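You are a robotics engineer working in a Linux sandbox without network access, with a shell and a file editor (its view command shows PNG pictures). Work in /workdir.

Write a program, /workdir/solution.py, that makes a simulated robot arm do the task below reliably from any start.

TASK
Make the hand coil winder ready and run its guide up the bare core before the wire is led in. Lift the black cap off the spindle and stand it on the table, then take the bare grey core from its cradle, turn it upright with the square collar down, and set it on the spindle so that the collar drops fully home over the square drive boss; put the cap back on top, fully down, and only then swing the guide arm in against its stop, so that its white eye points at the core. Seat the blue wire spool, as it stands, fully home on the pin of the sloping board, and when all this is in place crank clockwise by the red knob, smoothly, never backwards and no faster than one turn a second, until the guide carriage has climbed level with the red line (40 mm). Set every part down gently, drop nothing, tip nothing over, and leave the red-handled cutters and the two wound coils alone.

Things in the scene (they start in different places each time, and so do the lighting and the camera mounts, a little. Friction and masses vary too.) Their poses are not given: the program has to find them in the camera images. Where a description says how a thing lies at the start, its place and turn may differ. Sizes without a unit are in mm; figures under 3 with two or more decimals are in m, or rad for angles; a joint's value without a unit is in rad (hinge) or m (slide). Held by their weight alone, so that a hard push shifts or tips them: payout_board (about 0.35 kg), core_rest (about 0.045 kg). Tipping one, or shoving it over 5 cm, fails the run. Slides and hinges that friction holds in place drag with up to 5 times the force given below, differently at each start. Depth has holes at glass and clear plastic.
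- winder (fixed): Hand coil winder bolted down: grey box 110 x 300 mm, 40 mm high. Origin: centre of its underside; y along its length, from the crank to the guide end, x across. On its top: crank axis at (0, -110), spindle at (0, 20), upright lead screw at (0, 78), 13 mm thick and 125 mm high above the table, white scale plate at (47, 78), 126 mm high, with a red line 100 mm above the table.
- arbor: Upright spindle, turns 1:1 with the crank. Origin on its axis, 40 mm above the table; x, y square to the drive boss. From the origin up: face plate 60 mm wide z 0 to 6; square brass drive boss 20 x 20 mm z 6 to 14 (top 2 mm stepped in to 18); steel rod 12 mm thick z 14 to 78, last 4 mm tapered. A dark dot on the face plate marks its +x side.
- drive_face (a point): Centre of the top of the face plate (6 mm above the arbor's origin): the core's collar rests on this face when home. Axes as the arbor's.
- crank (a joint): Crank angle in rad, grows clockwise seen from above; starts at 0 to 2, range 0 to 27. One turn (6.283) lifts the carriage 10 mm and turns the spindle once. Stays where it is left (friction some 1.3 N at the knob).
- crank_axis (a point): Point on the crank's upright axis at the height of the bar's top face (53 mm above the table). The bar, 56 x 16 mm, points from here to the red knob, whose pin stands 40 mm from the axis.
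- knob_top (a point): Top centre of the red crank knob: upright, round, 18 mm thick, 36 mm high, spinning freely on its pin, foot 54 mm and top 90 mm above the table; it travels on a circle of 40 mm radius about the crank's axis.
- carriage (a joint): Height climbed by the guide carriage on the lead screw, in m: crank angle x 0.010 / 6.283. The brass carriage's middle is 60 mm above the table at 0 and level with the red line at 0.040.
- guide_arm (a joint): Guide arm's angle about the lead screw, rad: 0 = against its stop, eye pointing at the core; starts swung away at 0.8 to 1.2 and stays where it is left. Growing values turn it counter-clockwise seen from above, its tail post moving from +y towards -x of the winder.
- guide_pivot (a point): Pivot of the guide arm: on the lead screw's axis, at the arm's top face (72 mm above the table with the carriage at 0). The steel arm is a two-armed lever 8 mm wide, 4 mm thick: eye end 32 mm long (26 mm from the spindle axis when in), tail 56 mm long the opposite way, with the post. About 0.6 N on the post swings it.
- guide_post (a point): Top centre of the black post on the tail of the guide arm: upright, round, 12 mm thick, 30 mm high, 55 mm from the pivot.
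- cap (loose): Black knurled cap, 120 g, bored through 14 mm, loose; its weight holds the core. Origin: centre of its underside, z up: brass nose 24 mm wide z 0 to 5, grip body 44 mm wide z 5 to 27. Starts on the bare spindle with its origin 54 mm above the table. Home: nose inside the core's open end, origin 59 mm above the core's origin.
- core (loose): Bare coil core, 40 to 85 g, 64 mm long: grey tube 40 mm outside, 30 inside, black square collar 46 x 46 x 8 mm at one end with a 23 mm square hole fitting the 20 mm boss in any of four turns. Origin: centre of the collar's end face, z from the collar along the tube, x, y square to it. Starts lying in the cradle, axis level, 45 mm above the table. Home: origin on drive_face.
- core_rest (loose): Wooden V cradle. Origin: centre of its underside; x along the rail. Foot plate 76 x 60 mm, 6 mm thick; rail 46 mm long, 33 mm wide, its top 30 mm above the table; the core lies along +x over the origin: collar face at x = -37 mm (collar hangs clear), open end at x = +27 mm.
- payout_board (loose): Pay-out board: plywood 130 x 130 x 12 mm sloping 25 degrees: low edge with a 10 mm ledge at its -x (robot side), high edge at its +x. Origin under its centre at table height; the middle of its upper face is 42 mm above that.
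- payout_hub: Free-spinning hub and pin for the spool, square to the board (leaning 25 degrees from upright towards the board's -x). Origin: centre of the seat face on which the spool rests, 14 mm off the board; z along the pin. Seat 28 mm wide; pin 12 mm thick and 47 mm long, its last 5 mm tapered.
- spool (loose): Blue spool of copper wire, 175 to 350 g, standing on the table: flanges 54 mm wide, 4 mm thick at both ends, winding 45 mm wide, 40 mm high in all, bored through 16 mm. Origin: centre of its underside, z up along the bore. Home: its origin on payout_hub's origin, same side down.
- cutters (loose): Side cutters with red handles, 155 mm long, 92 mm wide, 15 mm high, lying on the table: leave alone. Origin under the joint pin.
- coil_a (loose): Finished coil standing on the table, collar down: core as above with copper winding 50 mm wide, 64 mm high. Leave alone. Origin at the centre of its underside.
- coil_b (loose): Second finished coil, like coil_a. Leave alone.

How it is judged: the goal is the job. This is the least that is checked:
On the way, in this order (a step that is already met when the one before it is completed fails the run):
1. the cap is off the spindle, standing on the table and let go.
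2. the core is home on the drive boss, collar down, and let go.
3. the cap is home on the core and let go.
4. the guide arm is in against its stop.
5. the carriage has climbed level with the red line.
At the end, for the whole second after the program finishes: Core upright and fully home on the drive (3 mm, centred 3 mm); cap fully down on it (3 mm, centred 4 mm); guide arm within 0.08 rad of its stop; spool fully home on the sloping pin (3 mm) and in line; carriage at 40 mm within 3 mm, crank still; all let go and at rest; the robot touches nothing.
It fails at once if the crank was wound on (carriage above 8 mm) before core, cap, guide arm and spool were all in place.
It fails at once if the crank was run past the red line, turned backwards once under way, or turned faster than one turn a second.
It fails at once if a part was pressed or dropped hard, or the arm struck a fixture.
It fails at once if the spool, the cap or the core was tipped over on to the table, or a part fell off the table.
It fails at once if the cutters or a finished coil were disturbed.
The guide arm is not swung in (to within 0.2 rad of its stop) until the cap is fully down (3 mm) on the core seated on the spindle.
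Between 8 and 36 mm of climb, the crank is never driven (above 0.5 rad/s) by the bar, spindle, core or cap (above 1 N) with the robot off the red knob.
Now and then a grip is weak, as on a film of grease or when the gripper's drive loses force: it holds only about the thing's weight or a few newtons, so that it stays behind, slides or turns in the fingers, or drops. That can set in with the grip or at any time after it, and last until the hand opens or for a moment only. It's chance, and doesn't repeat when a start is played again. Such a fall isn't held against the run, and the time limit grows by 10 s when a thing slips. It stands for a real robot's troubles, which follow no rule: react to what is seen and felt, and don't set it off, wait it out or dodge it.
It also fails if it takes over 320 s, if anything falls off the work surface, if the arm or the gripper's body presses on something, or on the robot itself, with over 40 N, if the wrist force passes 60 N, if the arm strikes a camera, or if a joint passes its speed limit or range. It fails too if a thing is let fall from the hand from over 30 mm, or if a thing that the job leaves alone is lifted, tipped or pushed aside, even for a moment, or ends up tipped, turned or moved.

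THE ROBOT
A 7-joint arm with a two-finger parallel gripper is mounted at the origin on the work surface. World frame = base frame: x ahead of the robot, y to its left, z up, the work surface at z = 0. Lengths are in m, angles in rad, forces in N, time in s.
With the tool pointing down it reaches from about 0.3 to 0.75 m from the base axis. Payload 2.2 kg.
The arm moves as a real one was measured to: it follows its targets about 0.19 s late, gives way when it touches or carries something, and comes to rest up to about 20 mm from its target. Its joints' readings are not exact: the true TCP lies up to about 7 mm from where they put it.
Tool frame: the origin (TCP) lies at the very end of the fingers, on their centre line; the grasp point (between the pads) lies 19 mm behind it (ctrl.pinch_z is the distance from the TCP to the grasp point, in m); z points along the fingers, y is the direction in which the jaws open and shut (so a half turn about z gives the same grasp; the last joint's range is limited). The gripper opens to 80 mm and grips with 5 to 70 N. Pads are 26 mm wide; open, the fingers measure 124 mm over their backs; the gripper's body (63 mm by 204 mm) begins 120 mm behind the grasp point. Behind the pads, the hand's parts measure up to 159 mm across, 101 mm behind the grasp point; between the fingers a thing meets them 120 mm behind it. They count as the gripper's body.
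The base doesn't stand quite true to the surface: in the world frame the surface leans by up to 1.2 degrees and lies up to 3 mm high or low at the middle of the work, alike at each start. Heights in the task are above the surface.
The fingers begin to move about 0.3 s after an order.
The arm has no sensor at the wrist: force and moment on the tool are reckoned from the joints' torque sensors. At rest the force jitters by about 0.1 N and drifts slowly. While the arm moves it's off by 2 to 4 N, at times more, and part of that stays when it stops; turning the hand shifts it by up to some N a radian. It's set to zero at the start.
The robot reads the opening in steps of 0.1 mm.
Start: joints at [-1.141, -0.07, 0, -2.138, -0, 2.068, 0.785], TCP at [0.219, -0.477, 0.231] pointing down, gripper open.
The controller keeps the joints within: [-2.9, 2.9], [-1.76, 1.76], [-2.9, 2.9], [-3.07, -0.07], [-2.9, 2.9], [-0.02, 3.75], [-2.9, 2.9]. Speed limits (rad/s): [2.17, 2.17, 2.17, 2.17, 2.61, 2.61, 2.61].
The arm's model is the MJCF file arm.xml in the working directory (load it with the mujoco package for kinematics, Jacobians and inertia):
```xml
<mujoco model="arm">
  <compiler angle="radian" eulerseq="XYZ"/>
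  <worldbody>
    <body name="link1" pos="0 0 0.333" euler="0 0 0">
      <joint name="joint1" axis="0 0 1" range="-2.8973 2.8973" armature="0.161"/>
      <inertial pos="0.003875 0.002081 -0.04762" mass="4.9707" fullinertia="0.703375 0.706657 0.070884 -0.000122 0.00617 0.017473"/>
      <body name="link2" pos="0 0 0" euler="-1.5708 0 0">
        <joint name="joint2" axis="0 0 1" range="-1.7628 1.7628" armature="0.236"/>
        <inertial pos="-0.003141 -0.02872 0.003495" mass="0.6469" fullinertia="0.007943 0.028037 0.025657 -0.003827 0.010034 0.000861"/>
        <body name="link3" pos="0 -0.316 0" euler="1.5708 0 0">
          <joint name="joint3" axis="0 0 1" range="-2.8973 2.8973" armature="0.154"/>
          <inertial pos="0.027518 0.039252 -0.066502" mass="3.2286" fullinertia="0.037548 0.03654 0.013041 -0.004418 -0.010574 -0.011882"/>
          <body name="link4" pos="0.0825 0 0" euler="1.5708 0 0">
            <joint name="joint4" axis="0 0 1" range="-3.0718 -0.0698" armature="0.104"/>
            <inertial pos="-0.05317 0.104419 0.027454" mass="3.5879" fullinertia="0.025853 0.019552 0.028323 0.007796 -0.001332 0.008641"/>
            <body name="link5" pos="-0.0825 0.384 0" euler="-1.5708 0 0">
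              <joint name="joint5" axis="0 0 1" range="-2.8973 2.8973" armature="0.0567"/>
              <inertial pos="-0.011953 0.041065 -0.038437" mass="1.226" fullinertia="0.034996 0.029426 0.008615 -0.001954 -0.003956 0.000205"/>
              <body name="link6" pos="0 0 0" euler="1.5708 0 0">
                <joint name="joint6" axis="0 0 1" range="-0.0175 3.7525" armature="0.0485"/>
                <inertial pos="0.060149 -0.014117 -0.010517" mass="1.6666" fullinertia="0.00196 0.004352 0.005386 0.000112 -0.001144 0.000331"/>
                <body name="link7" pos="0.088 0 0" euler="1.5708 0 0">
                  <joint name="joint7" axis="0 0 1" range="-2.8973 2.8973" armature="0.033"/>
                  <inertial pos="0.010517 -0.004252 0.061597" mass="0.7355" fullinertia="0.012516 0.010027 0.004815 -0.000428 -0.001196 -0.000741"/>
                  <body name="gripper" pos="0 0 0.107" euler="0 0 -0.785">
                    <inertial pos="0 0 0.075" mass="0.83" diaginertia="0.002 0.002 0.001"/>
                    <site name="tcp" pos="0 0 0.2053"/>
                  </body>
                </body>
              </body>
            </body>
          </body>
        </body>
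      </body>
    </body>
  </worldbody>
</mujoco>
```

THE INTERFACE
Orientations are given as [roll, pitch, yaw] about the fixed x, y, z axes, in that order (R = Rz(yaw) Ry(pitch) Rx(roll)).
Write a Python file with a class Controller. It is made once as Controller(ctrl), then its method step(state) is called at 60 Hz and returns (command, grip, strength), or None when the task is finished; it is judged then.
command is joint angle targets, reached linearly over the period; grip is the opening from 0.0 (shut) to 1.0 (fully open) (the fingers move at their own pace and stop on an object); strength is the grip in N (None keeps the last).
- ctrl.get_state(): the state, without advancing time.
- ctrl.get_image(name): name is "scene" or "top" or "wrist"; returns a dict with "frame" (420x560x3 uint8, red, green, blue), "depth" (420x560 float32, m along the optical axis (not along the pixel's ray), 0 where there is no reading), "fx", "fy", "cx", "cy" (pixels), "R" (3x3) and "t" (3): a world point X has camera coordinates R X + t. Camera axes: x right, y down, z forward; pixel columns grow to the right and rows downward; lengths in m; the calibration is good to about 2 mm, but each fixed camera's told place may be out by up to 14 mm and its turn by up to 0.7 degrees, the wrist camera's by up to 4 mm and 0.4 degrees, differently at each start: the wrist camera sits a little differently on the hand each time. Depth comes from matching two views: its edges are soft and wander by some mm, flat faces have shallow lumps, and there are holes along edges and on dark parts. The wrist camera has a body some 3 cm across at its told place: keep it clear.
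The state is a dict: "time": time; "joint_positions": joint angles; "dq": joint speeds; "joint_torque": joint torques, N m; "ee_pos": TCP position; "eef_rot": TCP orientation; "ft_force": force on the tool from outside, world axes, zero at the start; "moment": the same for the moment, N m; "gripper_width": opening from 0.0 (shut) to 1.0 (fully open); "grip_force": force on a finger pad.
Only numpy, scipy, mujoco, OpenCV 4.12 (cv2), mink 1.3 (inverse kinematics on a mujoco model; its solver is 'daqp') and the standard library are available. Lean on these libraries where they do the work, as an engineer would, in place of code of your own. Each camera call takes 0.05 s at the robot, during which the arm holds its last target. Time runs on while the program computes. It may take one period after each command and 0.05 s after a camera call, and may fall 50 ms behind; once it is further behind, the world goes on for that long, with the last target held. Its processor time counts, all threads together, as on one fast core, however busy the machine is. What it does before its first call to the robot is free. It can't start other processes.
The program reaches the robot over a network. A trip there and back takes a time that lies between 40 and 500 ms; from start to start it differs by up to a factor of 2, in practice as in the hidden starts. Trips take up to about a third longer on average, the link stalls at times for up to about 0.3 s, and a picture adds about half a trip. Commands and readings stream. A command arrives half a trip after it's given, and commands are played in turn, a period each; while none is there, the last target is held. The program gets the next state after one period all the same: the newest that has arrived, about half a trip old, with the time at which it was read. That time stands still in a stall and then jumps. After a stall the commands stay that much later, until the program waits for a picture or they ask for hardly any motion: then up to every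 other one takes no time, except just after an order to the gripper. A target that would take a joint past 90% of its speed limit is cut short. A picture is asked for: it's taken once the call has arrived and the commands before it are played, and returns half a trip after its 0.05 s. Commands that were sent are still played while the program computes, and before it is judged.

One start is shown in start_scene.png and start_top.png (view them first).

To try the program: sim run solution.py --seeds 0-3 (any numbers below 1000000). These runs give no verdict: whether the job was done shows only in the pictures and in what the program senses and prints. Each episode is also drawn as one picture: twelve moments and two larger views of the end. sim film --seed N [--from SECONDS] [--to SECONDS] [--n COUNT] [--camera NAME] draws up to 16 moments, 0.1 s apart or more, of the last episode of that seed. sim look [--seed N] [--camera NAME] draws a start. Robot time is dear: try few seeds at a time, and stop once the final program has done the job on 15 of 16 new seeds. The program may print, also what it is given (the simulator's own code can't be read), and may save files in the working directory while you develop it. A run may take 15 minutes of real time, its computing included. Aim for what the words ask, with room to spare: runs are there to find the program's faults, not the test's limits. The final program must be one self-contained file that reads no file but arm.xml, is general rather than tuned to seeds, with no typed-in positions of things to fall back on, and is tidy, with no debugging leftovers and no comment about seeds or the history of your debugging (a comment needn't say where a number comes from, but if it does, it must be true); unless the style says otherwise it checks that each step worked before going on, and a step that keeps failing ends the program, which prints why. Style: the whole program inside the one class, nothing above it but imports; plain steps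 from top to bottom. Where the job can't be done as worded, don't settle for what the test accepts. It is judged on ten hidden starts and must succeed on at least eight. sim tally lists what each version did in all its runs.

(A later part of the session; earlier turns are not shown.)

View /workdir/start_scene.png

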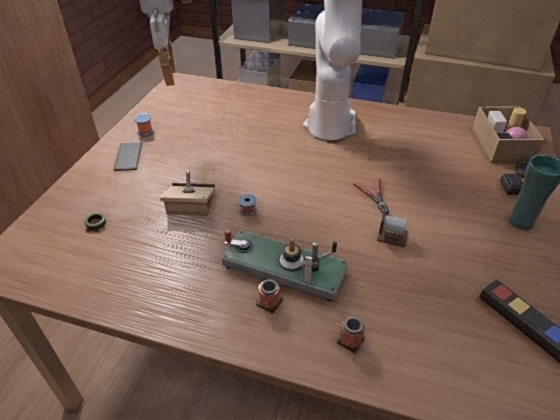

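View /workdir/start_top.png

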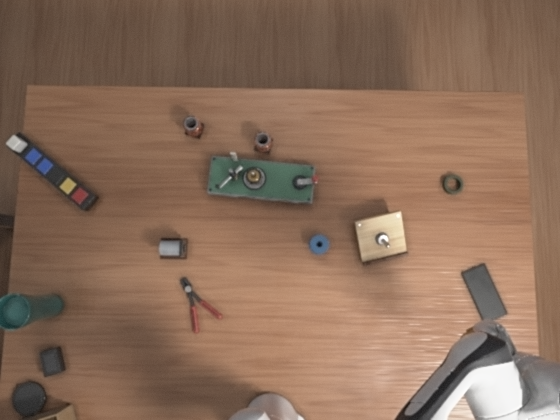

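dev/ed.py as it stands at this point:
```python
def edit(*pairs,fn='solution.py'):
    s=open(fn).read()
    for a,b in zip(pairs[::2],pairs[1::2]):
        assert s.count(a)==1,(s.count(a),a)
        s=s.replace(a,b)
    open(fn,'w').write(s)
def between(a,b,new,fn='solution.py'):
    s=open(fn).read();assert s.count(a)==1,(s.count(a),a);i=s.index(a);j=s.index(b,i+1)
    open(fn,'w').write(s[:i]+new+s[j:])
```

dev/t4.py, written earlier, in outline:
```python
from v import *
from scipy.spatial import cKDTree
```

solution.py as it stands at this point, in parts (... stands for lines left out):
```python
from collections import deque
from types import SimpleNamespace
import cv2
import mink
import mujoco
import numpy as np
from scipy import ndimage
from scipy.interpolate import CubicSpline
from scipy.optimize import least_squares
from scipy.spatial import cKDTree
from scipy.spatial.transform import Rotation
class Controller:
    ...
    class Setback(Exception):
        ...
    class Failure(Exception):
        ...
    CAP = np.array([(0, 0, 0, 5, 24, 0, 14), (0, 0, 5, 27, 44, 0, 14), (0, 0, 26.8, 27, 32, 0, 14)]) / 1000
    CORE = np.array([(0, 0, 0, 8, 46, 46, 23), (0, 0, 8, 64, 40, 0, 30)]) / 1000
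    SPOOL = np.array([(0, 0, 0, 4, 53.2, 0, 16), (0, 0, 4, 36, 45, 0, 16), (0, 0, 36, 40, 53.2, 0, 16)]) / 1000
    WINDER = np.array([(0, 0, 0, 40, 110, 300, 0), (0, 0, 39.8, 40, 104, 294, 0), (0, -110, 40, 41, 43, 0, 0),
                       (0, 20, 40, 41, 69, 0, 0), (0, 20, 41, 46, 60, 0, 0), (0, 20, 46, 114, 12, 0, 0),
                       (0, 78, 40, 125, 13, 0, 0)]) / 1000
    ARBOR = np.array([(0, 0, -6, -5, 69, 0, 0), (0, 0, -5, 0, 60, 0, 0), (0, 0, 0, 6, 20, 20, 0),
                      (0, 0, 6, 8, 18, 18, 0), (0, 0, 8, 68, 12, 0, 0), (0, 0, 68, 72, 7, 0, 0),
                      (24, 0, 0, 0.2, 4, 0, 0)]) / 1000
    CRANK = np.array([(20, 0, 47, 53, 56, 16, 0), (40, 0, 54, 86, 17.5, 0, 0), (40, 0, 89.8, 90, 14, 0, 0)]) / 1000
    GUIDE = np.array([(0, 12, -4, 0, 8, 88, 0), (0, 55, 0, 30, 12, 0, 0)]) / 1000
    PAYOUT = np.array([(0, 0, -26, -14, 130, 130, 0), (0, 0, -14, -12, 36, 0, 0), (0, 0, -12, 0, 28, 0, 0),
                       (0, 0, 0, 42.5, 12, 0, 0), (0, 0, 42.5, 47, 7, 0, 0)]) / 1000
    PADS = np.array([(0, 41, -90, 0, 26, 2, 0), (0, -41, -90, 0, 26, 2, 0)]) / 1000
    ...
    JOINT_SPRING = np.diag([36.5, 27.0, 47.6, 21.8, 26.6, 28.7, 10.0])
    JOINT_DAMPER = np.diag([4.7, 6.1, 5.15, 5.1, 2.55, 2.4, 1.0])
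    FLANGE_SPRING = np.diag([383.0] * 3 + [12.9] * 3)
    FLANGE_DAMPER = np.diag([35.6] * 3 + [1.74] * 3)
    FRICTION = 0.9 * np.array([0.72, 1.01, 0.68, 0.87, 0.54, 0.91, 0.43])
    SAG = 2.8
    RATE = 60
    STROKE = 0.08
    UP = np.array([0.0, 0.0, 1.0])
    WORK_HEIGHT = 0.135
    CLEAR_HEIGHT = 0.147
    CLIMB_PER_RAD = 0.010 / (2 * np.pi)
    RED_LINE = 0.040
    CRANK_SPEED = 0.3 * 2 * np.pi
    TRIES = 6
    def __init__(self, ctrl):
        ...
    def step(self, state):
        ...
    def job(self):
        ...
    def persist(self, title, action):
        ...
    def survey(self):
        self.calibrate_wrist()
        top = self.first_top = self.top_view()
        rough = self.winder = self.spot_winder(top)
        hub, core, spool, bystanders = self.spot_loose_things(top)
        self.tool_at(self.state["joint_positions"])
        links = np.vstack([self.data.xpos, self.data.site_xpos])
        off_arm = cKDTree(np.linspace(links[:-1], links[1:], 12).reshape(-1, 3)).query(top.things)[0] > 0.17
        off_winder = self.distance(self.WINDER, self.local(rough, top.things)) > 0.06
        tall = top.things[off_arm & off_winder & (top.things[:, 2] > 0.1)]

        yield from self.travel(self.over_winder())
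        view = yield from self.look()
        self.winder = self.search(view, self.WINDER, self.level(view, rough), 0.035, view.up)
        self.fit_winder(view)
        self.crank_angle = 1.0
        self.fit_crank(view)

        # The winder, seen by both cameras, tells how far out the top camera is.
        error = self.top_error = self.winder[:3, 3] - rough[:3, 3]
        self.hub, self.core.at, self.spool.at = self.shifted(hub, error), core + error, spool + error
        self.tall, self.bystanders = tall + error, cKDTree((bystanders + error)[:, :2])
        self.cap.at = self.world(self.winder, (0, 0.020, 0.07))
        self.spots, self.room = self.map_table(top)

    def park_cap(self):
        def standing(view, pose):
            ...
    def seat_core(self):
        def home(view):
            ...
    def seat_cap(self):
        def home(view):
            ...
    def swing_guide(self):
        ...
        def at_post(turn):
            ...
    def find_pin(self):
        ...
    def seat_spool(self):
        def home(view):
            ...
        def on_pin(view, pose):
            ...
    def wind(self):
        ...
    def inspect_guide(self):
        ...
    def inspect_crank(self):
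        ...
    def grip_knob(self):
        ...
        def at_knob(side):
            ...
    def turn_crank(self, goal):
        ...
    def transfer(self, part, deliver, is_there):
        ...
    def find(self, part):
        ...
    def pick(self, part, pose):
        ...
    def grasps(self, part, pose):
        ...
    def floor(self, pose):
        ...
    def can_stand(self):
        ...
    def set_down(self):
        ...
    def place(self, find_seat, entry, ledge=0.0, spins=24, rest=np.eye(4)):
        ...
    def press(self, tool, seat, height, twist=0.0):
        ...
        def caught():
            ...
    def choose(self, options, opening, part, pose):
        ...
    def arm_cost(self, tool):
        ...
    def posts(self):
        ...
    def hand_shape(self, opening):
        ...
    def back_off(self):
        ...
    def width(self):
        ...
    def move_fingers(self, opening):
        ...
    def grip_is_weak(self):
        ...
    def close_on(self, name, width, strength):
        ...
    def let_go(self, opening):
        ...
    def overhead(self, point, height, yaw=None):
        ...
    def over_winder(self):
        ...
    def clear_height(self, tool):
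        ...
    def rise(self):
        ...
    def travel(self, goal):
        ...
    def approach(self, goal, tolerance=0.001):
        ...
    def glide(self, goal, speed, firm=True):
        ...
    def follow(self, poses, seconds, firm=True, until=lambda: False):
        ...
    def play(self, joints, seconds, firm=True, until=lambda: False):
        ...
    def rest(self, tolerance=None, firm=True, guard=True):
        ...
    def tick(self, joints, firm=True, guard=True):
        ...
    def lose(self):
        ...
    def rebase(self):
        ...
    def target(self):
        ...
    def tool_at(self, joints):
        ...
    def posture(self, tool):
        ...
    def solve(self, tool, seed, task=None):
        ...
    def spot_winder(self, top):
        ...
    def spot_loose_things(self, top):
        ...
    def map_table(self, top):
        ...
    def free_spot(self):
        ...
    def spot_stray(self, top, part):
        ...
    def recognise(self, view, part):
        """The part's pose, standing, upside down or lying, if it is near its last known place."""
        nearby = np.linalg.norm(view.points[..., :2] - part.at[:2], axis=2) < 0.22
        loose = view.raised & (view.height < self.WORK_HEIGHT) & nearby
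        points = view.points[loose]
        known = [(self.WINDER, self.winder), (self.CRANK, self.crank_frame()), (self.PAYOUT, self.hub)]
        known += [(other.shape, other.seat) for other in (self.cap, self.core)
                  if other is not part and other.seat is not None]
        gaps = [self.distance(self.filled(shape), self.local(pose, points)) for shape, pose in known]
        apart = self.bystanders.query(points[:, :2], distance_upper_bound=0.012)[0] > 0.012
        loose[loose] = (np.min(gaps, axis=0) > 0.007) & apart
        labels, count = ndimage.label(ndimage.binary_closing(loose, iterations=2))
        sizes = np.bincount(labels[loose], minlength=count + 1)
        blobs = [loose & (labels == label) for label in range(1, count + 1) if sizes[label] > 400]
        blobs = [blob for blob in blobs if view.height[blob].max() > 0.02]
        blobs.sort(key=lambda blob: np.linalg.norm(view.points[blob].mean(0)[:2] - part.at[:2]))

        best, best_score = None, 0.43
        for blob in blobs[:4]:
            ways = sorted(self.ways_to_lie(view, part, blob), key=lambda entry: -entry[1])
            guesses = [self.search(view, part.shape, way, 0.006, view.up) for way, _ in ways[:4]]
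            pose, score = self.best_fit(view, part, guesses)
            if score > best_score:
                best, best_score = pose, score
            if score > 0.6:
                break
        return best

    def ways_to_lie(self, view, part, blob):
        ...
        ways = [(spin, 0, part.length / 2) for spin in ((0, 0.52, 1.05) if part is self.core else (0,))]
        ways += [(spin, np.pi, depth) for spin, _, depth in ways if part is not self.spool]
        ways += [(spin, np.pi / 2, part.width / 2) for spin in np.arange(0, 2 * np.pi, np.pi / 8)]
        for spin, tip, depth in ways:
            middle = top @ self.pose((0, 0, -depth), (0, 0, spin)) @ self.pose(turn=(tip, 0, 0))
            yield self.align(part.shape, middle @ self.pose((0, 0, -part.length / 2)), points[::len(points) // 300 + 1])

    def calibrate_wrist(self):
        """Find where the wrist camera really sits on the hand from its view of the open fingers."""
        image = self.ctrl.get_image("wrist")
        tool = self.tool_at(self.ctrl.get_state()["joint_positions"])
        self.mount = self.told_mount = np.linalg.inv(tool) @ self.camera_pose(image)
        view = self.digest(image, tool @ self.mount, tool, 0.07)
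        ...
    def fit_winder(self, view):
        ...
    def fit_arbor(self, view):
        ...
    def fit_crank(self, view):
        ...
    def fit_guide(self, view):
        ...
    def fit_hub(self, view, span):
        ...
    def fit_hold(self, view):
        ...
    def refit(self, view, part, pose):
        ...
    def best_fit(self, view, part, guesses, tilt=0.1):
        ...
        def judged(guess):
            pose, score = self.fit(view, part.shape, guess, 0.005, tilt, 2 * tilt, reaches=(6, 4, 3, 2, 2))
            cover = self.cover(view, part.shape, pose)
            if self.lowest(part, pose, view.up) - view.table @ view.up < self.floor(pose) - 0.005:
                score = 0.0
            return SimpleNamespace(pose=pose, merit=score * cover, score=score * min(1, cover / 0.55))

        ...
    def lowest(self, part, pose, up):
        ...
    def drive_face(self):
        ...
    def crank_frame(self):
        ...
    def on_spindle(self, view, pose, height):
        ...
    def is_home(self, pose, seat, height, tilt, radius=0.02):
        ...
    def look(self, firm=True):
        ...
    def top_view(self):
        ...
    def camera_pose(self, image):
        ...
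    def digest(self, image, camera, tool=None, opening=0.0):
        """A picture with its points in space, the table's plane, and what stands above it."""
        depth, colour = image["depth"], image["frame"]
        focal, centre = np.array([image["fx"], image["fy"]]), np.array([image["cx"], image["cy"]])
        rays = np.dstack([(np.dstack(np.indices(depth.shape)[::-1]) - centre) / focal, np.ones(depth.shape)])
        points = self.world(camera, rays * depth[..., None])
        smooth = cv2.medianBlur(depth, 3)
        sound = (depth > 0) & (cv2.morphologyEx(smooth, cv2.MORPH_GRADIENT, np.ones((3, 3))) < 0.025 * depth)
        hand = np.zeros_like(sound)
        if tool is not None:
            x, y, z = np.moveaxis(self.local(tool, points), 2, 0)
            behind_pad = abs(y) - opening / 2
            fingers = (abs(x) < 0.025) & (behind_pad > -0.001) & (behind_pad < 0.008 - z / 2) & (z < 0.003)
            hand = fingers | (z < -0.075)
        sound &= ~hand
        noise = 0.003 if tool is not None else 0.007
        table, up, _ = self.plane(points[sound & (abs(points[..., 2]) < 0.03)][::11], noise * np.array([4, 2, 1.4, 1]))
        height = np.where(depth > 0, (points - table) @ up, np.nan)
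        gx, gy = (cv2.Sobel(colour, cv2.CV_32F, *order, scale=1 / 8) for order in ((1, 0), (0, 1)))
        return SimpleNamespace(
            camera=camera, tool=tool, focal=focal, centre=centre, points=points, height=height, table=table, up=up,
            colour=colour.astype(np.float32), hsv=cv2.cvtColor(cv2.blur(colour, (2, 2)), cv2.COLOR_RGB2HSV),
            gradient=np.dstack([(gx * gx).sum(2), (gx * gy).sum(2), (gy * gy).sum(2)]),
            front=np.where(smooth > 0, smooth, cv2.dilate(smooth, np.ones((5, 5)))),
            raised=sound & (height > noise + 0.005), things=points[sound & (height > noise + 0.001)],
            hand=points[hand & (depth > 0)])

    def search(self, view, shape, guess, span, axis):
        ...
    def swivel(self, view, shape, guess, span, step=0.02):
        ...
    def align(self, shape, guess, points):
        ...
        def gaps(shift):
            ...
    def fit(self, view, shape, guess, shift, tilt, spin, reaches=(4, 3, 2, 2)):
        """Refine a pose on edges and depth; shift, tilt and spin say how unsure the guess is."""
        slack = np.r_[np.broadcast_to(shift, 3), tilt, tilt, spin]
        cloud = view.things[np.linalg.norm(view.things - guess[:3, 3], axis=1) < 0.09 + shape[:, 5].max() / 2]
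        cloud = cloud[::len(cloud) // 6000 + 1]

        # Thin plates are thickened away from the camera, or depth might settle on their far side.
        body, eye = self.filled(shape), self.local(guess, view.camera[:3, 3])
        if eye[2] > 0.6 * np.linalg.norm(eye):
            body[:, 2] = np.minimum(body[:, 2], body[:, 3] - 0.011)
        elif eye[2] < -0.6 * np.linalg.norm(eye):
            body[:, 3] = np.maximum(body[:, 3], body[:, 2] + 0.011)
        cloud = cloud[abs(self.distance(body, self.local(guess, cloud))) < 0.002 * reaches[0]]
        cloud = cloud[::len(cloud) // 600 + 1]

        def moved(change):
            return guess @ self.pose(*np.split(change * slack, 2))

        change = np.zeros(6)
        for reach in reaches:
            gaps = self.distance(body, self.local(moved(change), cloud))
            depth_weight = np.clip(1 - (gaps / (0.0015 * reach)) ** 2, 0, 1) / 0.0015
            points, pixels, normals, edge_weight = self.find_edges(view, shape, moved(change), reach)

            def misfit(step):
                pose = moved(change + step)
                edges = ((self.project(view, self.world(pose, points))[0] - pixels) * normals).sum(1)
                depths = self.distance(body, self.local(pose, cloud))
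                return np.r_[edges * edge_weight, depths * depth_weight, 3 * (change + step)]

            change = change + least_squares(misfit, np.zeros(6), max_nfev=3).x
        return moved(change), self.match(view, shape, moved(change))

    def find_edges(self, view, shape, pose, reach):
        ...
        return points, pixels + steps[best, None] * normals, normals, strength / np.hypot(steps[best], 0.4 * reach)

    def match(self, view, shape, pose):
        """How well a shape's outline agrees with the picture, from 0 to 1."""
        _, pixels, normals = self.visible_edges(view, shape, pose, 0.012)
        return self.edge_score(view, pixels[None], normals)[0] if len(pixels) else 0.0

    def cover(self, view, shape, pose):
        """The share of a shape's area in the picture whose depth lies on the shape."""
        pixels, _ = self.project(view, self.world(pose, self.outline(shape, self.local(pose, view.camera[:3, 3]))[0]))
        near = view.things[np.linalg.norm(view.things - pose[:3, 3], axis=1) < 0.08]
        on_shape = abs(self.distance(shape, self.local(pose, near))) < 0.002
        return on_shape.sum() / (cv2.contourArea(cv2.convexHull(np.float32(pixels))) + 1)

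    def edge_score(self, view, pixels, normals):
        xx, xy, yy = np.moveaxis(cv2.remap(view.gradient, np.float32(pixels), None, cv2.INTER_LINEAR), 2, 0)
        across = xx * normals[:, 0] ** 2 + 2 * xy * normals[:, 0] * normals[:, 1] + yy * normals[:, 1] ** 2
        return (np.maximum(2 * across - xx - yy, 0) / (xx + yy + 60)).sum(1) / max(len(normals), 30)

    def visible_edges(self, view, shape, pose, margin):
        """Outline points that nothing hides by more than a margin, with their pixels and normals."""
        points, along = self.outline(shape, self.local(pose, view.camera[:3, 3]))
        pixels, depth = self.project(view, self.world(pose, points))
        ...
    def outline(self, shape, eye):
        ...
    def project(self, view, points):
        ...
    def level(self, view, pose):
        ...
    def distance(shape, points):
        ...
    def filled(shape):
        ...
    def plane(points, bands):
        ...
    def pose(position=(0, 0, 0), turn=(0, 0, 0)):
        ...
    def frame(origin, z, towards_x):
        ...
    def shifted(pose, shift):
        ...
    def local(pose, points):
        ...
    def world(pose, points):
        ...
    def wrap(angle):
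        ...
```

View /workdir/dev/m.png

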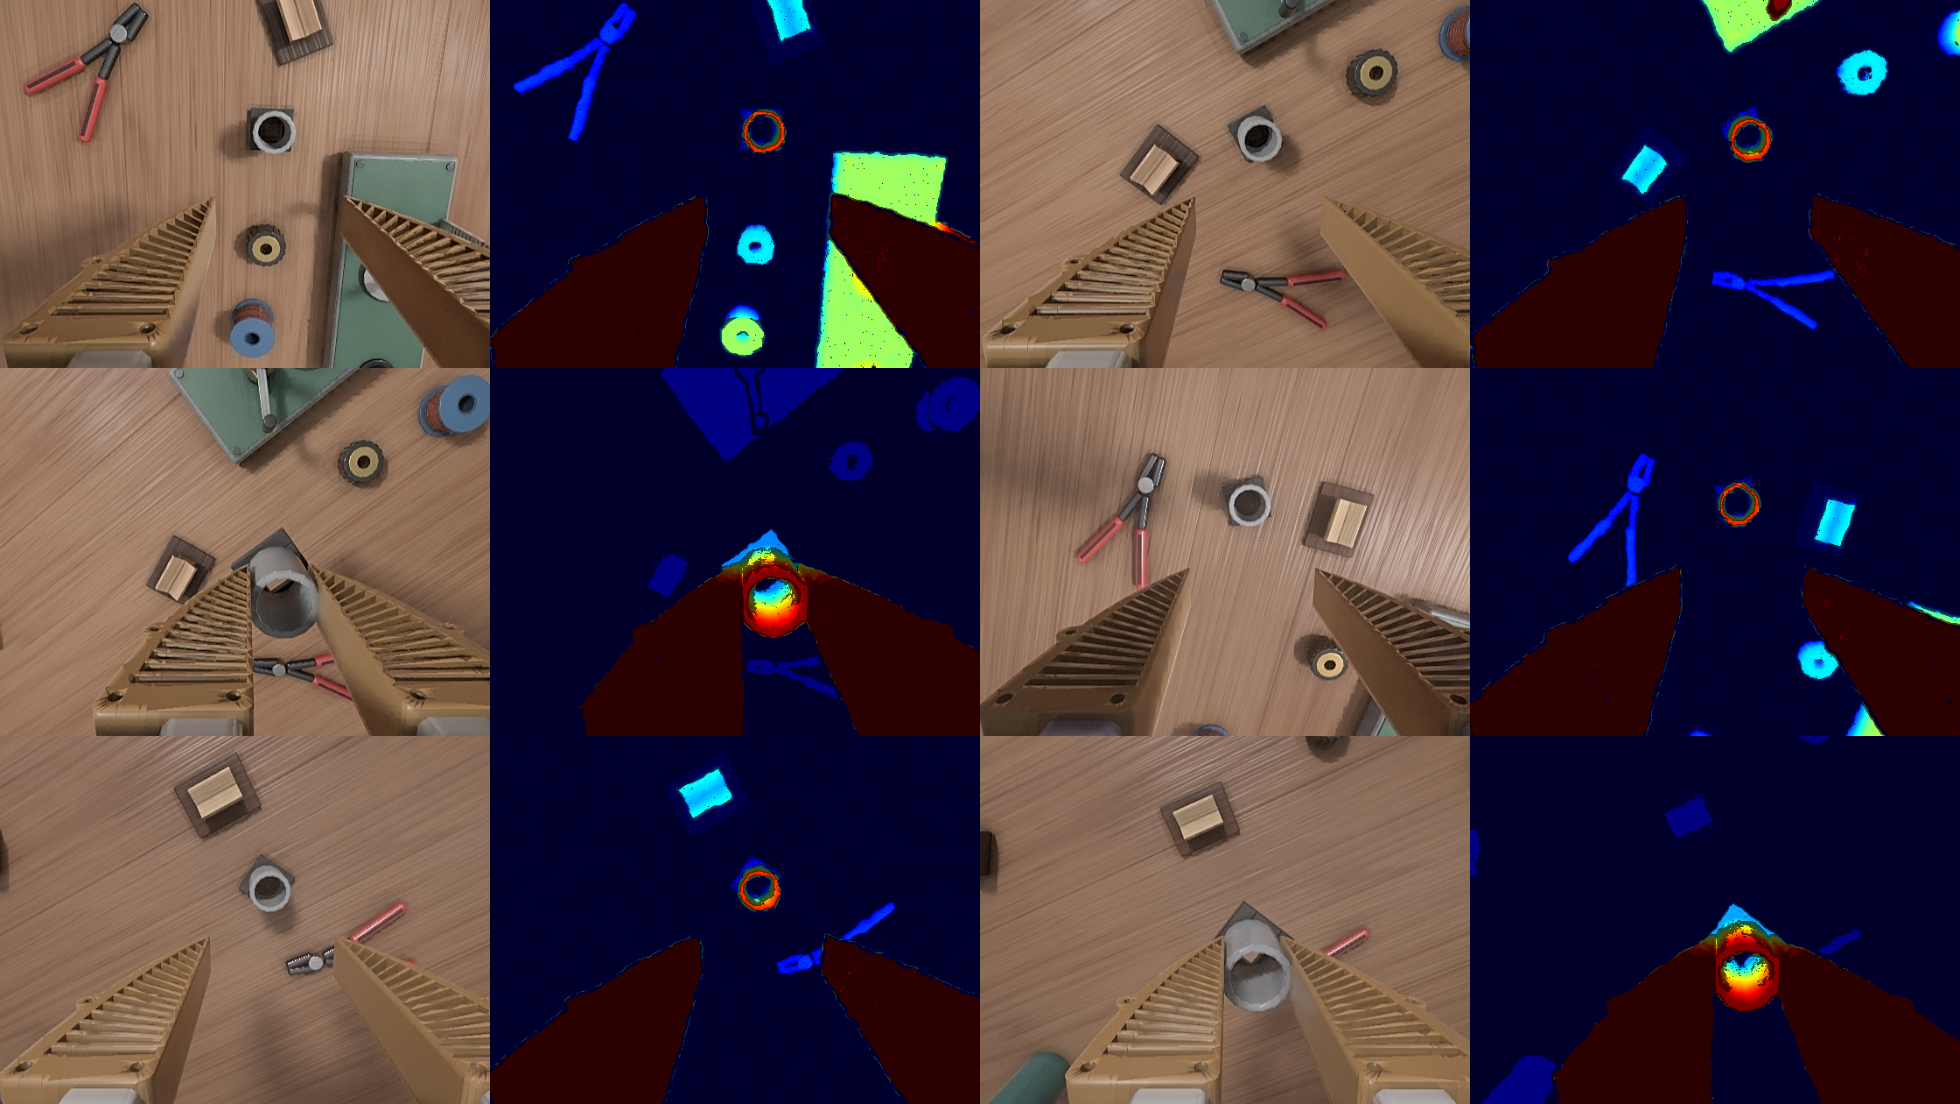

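```bash
cd /workdir && cp solution.py dev/v4.py && cat > dev/e5.py <<'E'
import sys;sys.path.insert(0,'dev')
from ed import *
between('''    def cover(self''','''    def edge_score(''','''    def cover(self, view, shape, pose):
        """The share of the depth readings within a shape's outline, its bore apart, that lie on it."""
        pixels, _ = self.project(view, self.world(pose, self.outline(shape, self.local(pose, view.camera[:3, 3]))[0]))
        area = cv2.fillConvexPoly(np.zeros(view.sound.shape, np.uint8), cv2.convexHull(np.int32(pixels)), 1) > 0
        points = self.local(pose, view.points[area & view.sound])
        gaps = self.distance(shape, points)
        on_shape = (abs(gaps) < 0.002) & (view.height[area & view.sound] > 0.004)
        in_bore = (gaps > 0.002) & (self.distance(self.filled(shape), points) < 0.002)
        return on_shape.sum() / max((~in_bore).sum(), 0.2 * area.sum(), 1)

''')
edit('''            gaps = self.distance(body, self.local(moved(change), cloud))
            depth_weight = np.clip(1 - (gaps / (0.0015 * reach)) ** 2, 0, 1) / 0.0015
''','''            gaps = self.distance(body, self.local(moved(change), cloud))
            facing = self.distance(body, self.local(moved(change), cloud + 0.002 * (view.camera[:3, 3] - cloud))) > gaps
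            depth_weight = facing * np.clip(1 - (gaps / (0.0015 * reach)) ** 2, 0, 1) / 0.0015
''',
'''            raised=sound & (height''','''            sound=sound, raised=sound & (height''',
'sizes[label] > 400]','sizes[label] > 120]',
'cover / 0.55','cover / 0.7')
E
python dev/e5.py; cat > dev/t11.py <<'E'
from t4 import *
import collections
R=collections.defaultdict(list);o=[]
for k in sys.argv[1:]:
    k=int(k);L,c,view,F=setup(k)
    seen=set();H=None
    for f in L['fits']:
        n=nm(c,f[1])
        if f[5] in('judged','calibrate_wrist') or (f[0],n,f[5]) in seen:continue
        if f[5]=='recognise':continue
        seen.add((f[0],n,f[5]));w=view(f[0]);old=[g for g in L['fits'] if (g[0],nm(c,g[1]),g[5])==(f[0],n,f[5])][-1]
        if n in('CAP','CORE','SPOOL'):
            p=getattr(c,n.lower());g=f[2]
            if k in(41126,80114) and f[0]>19:g=f[7]@H
            T,sc=c.best_fit(w,p,[g,old[3]]);cv=c.cover(w,p.shape,T);H=np.linalg.inv(f[7])@T
            d=np.linalg.norm(T[:3,3]-old[3][:3,3])*1e3
            if old[4]>.45 or k in(41126,80114):R[n,f[5]].append((d,old[4],sc,cv))
            if d>1.5 or sc<.5:print(k,f[0],n,f[5],'moved',round(d,1),'old',round(old[4],2),'new',round(sc,2),round(cv,2),(H[:3,3]*1e3).round(1),H[:3,2].round(3));o.append(tile(c,w,p.shape,T,240,f'{k} {f[0]} {sc:.2f}'))
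        elif n in('WINDER','PAYOUT'):
            T,sc=c.fit(w,f[1],old[2],*((.005,.003,.03) if n=='WINDER' else (.003,.01,.02)));R[n,f[5]].append((np.linalg.norm(T[:3,3]-old[3][:3,3])*1e3,old[4],sc,0))
for q,v in R.items():v=np.array(v);print(q,len(v),'moved mean/max',v[:,0].mean().round(1),v[:,0].max().round(1),'old',v[:,1].min().round(2),'new',v[:,2].min().round(2),'cover min/mean',v[:,3].min().round(2),v[:,3].mean().round(2))
sheet(o,'dev/m.png',7)
E
python dev/t11.py 41126 80114 22960 77309 5904 1449 20529 51865
```

View /workdir/dev/m.png

```text
41126 19 CORE fit_hold moved 1.8 old 0.43 new 0.72 1.0 [-1.1  0.2 31.5] [-0.    -0.007 -1.   ]
41126 20 CORE fit_hold moved 6.5 old 0.37 new 0.72 1.0 [-0.9 -0.1 31.5] [-0.003 -0.    -1.   ]
41126 21 CORE fit_hold moved 6.4 old 0.37 new 0.67 1.0 [-0.1 -0.4 31.4] [-0.021  0.004 -1.   ]
41126 22 CORE fit_hold moved 6.5 old 0.34 new 0.68 1.0 [ 0.  -0.4 31.5] [-0.024  0.004 -1.   ]
41126 23 CORE fit_hold moved 6.3 old 0.35 new 0.67 1.0 [-0.  -0.5 31.5] [-0.023  0.007 -1.   ]
41126 24 CORE fit_hold moved 6.3 old 0.32 new 0.64 1.0 [ 0.1 -0.3 31.3] [-0.022  0.004 -1.   ]
41126 25 CORE fit_hold moved 6.2 old 0.38 new 0.72 1.0 [ 0.  -0.2 31.4] [-0.022  0.003 -1.   ]
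41126 26 CORE fit_hold moved 6.1 old 0.33 new 0.63 1.0 [ 0.2 -0.2 31.4] [-0.024 -0.001 -1.   ]
41126 27 CORE fit_hold moved 1.8 old 0.43 new 0.71 1.0 [ 0.  -0.2 31.5] [-0.018 -0.003 -1.   ]
41126 28 CORE fit_hold moved 5.8 old 0.32 new 0.57 1.0 [ 0.1 -0.2 31.4] [-0.023  0.002 -1.   ]
80114 14 CORE fit_hold moved 2.1 old 0.59 new 0.65 0.96 [-30.7  -0.2   8.2] [ 0.751  0.003 -0.661]
80114 19 CORE fit_hold moved 3.6 old 0.41 new 0.7 1.0 [-1.1  0.  32. ] [ 0.002 -0.003 -1.   ]
80114 20 CORE fit_hold moved 4.4 old 0.32 new 0.63 1.0 [-0.9 -0.1 32.1] [-0.001 -0.001 -1.   ]
80114 21 CORE fit_hold moved 4.4 old 0.3 new 0.6 1.0 [-1.  -0.2 32. ] [-0. -0. -1.]
80114 22 CORE fit_hold moved 3.9 old 0.31 new 0.59 1.0 [-0.9 -0.1 32. ] [-0.001  0.    -1.   ]
80114 23 CORE fit_hold moved 3.8 old 0.31 new 0.6 1.0 [-0.9 -0.1 32. ] [-0.    -0.001 -1.   ]
80114 24 CORE fit_hold moved 5.5 old 0.3 new 0.6 1.0 [-0.9 -0.2 32. ] [-0.002  0.001 -1.   ]
77309 17 CAP fit_hold moved 3.4 old 0.11 new 0.12 0.43 [ 7.3 -0.2 38.5] [ 0.221 -0.046 -0.974]
5904 11 CORE fit_hold moved 7.5 old 0.31 new 0.79 1.0 [-16.2   0.8  27.7] [ 0.774 -0.008 -0.633]
5904 22 CAP fit_hold moved 1.0 old 0.17 new 0.12 0.5 [-4.2 -0.  31.9] [ 0.553  0.036 -0.832]
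20529 15 CORE pick moved 9.2 old 0.75 new 0.84 0.97 [-25.2  -1.7  85. ] [ 0.745 -0.003 -0.667]
20529 16 CORE fit_hold moved 10.3 old 0.55 new 0.71 1.0 [-31.3   0.1  19.6] [ 0.76 -0.   -0.65]
20529 17 CORE fit_hold moved 9.8 old 0.37 new 0.73 1.0 [-31.5  -0.   19.8] [ 0.76   0.003 -0.65 ]
20529 18 CORE fit_hold moved 11.3 old 0.44 new 0.76 1.0 [-31.4  -0.1  19.6] [ 0.76   0.003 -0.65 ]
20529 19 CORE fit_hold moved 5.8 old 0.57 new 0.71 1.0 [-31.3  -0.2  19.5] [ 0.759  0.006 -0.651]
20529 20 CORE fit_hold moved 1.6 old 0.65 new 0.71 0.93 [-32.3  -0.4  18.7] [ 0.777  0.01  -0.629]
51865 12 CORE fit_hold moved 8.0 old 0.22 new 0.16 0.43 [-42.6  -0.1  20.1] [ 0.756 -0.005 -0.655]
('WINDER', 'fit_winder') 55 moved mean/max 0.1 0.2 old 0.52 new 0.52 cover min/mean 0.0 0.0
('CAP', 'pick') 15 moved mean/max 0.2 0.3 old 0.71 new 0.71 cover min/mean 0.87 0.93
('CAP', 'fit_hold') 41 moved mean/max 0.1 0.4 old 0.72 new 0.72 cover min/mean 0.96 0.99
('CAP', 'transfer') 13 moved mean/max 0.1 0.2 old 0.69 new 0.69 cover min/mean 0.97 0.98
('CORE', 'pick') 14 moved mean/max 0.8 9.2 old 0.58 new 0.68 cover min/mean 0.84 0.95
('CORE', 'fit_hold') 47 moved mean/max 2.2 10.3 old 0.3 new 0.57 cover min/mean 0.92 0.99
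('CORE', 'transfer') 5 moved mean/max 0.2 0.3 old 0.7 new 0.7 cover min/mean 0.91 0.92
('PAYOUT', 'fit_hub') 9 moved mean/max 0.0 0.1 old 0.72 new 0.72 cover min/mean 0.0 0.0
('SPOOL', 'pick') 4 moved mean/max 0.1 0.2 old 0.66 new 0.65 cover min/mean 0.89 0.9
('SPOOL', 'fit_hold') 8 moved mean/max 0.2 0.2 old 0.55 new 0.57 cover min/mean 0.96 0.99
('SPOOL', 'transfer') 2 moved mean/max 0.1 0.1 old 0.72 new 0.71 cover min/mean 0.95 0.96
```

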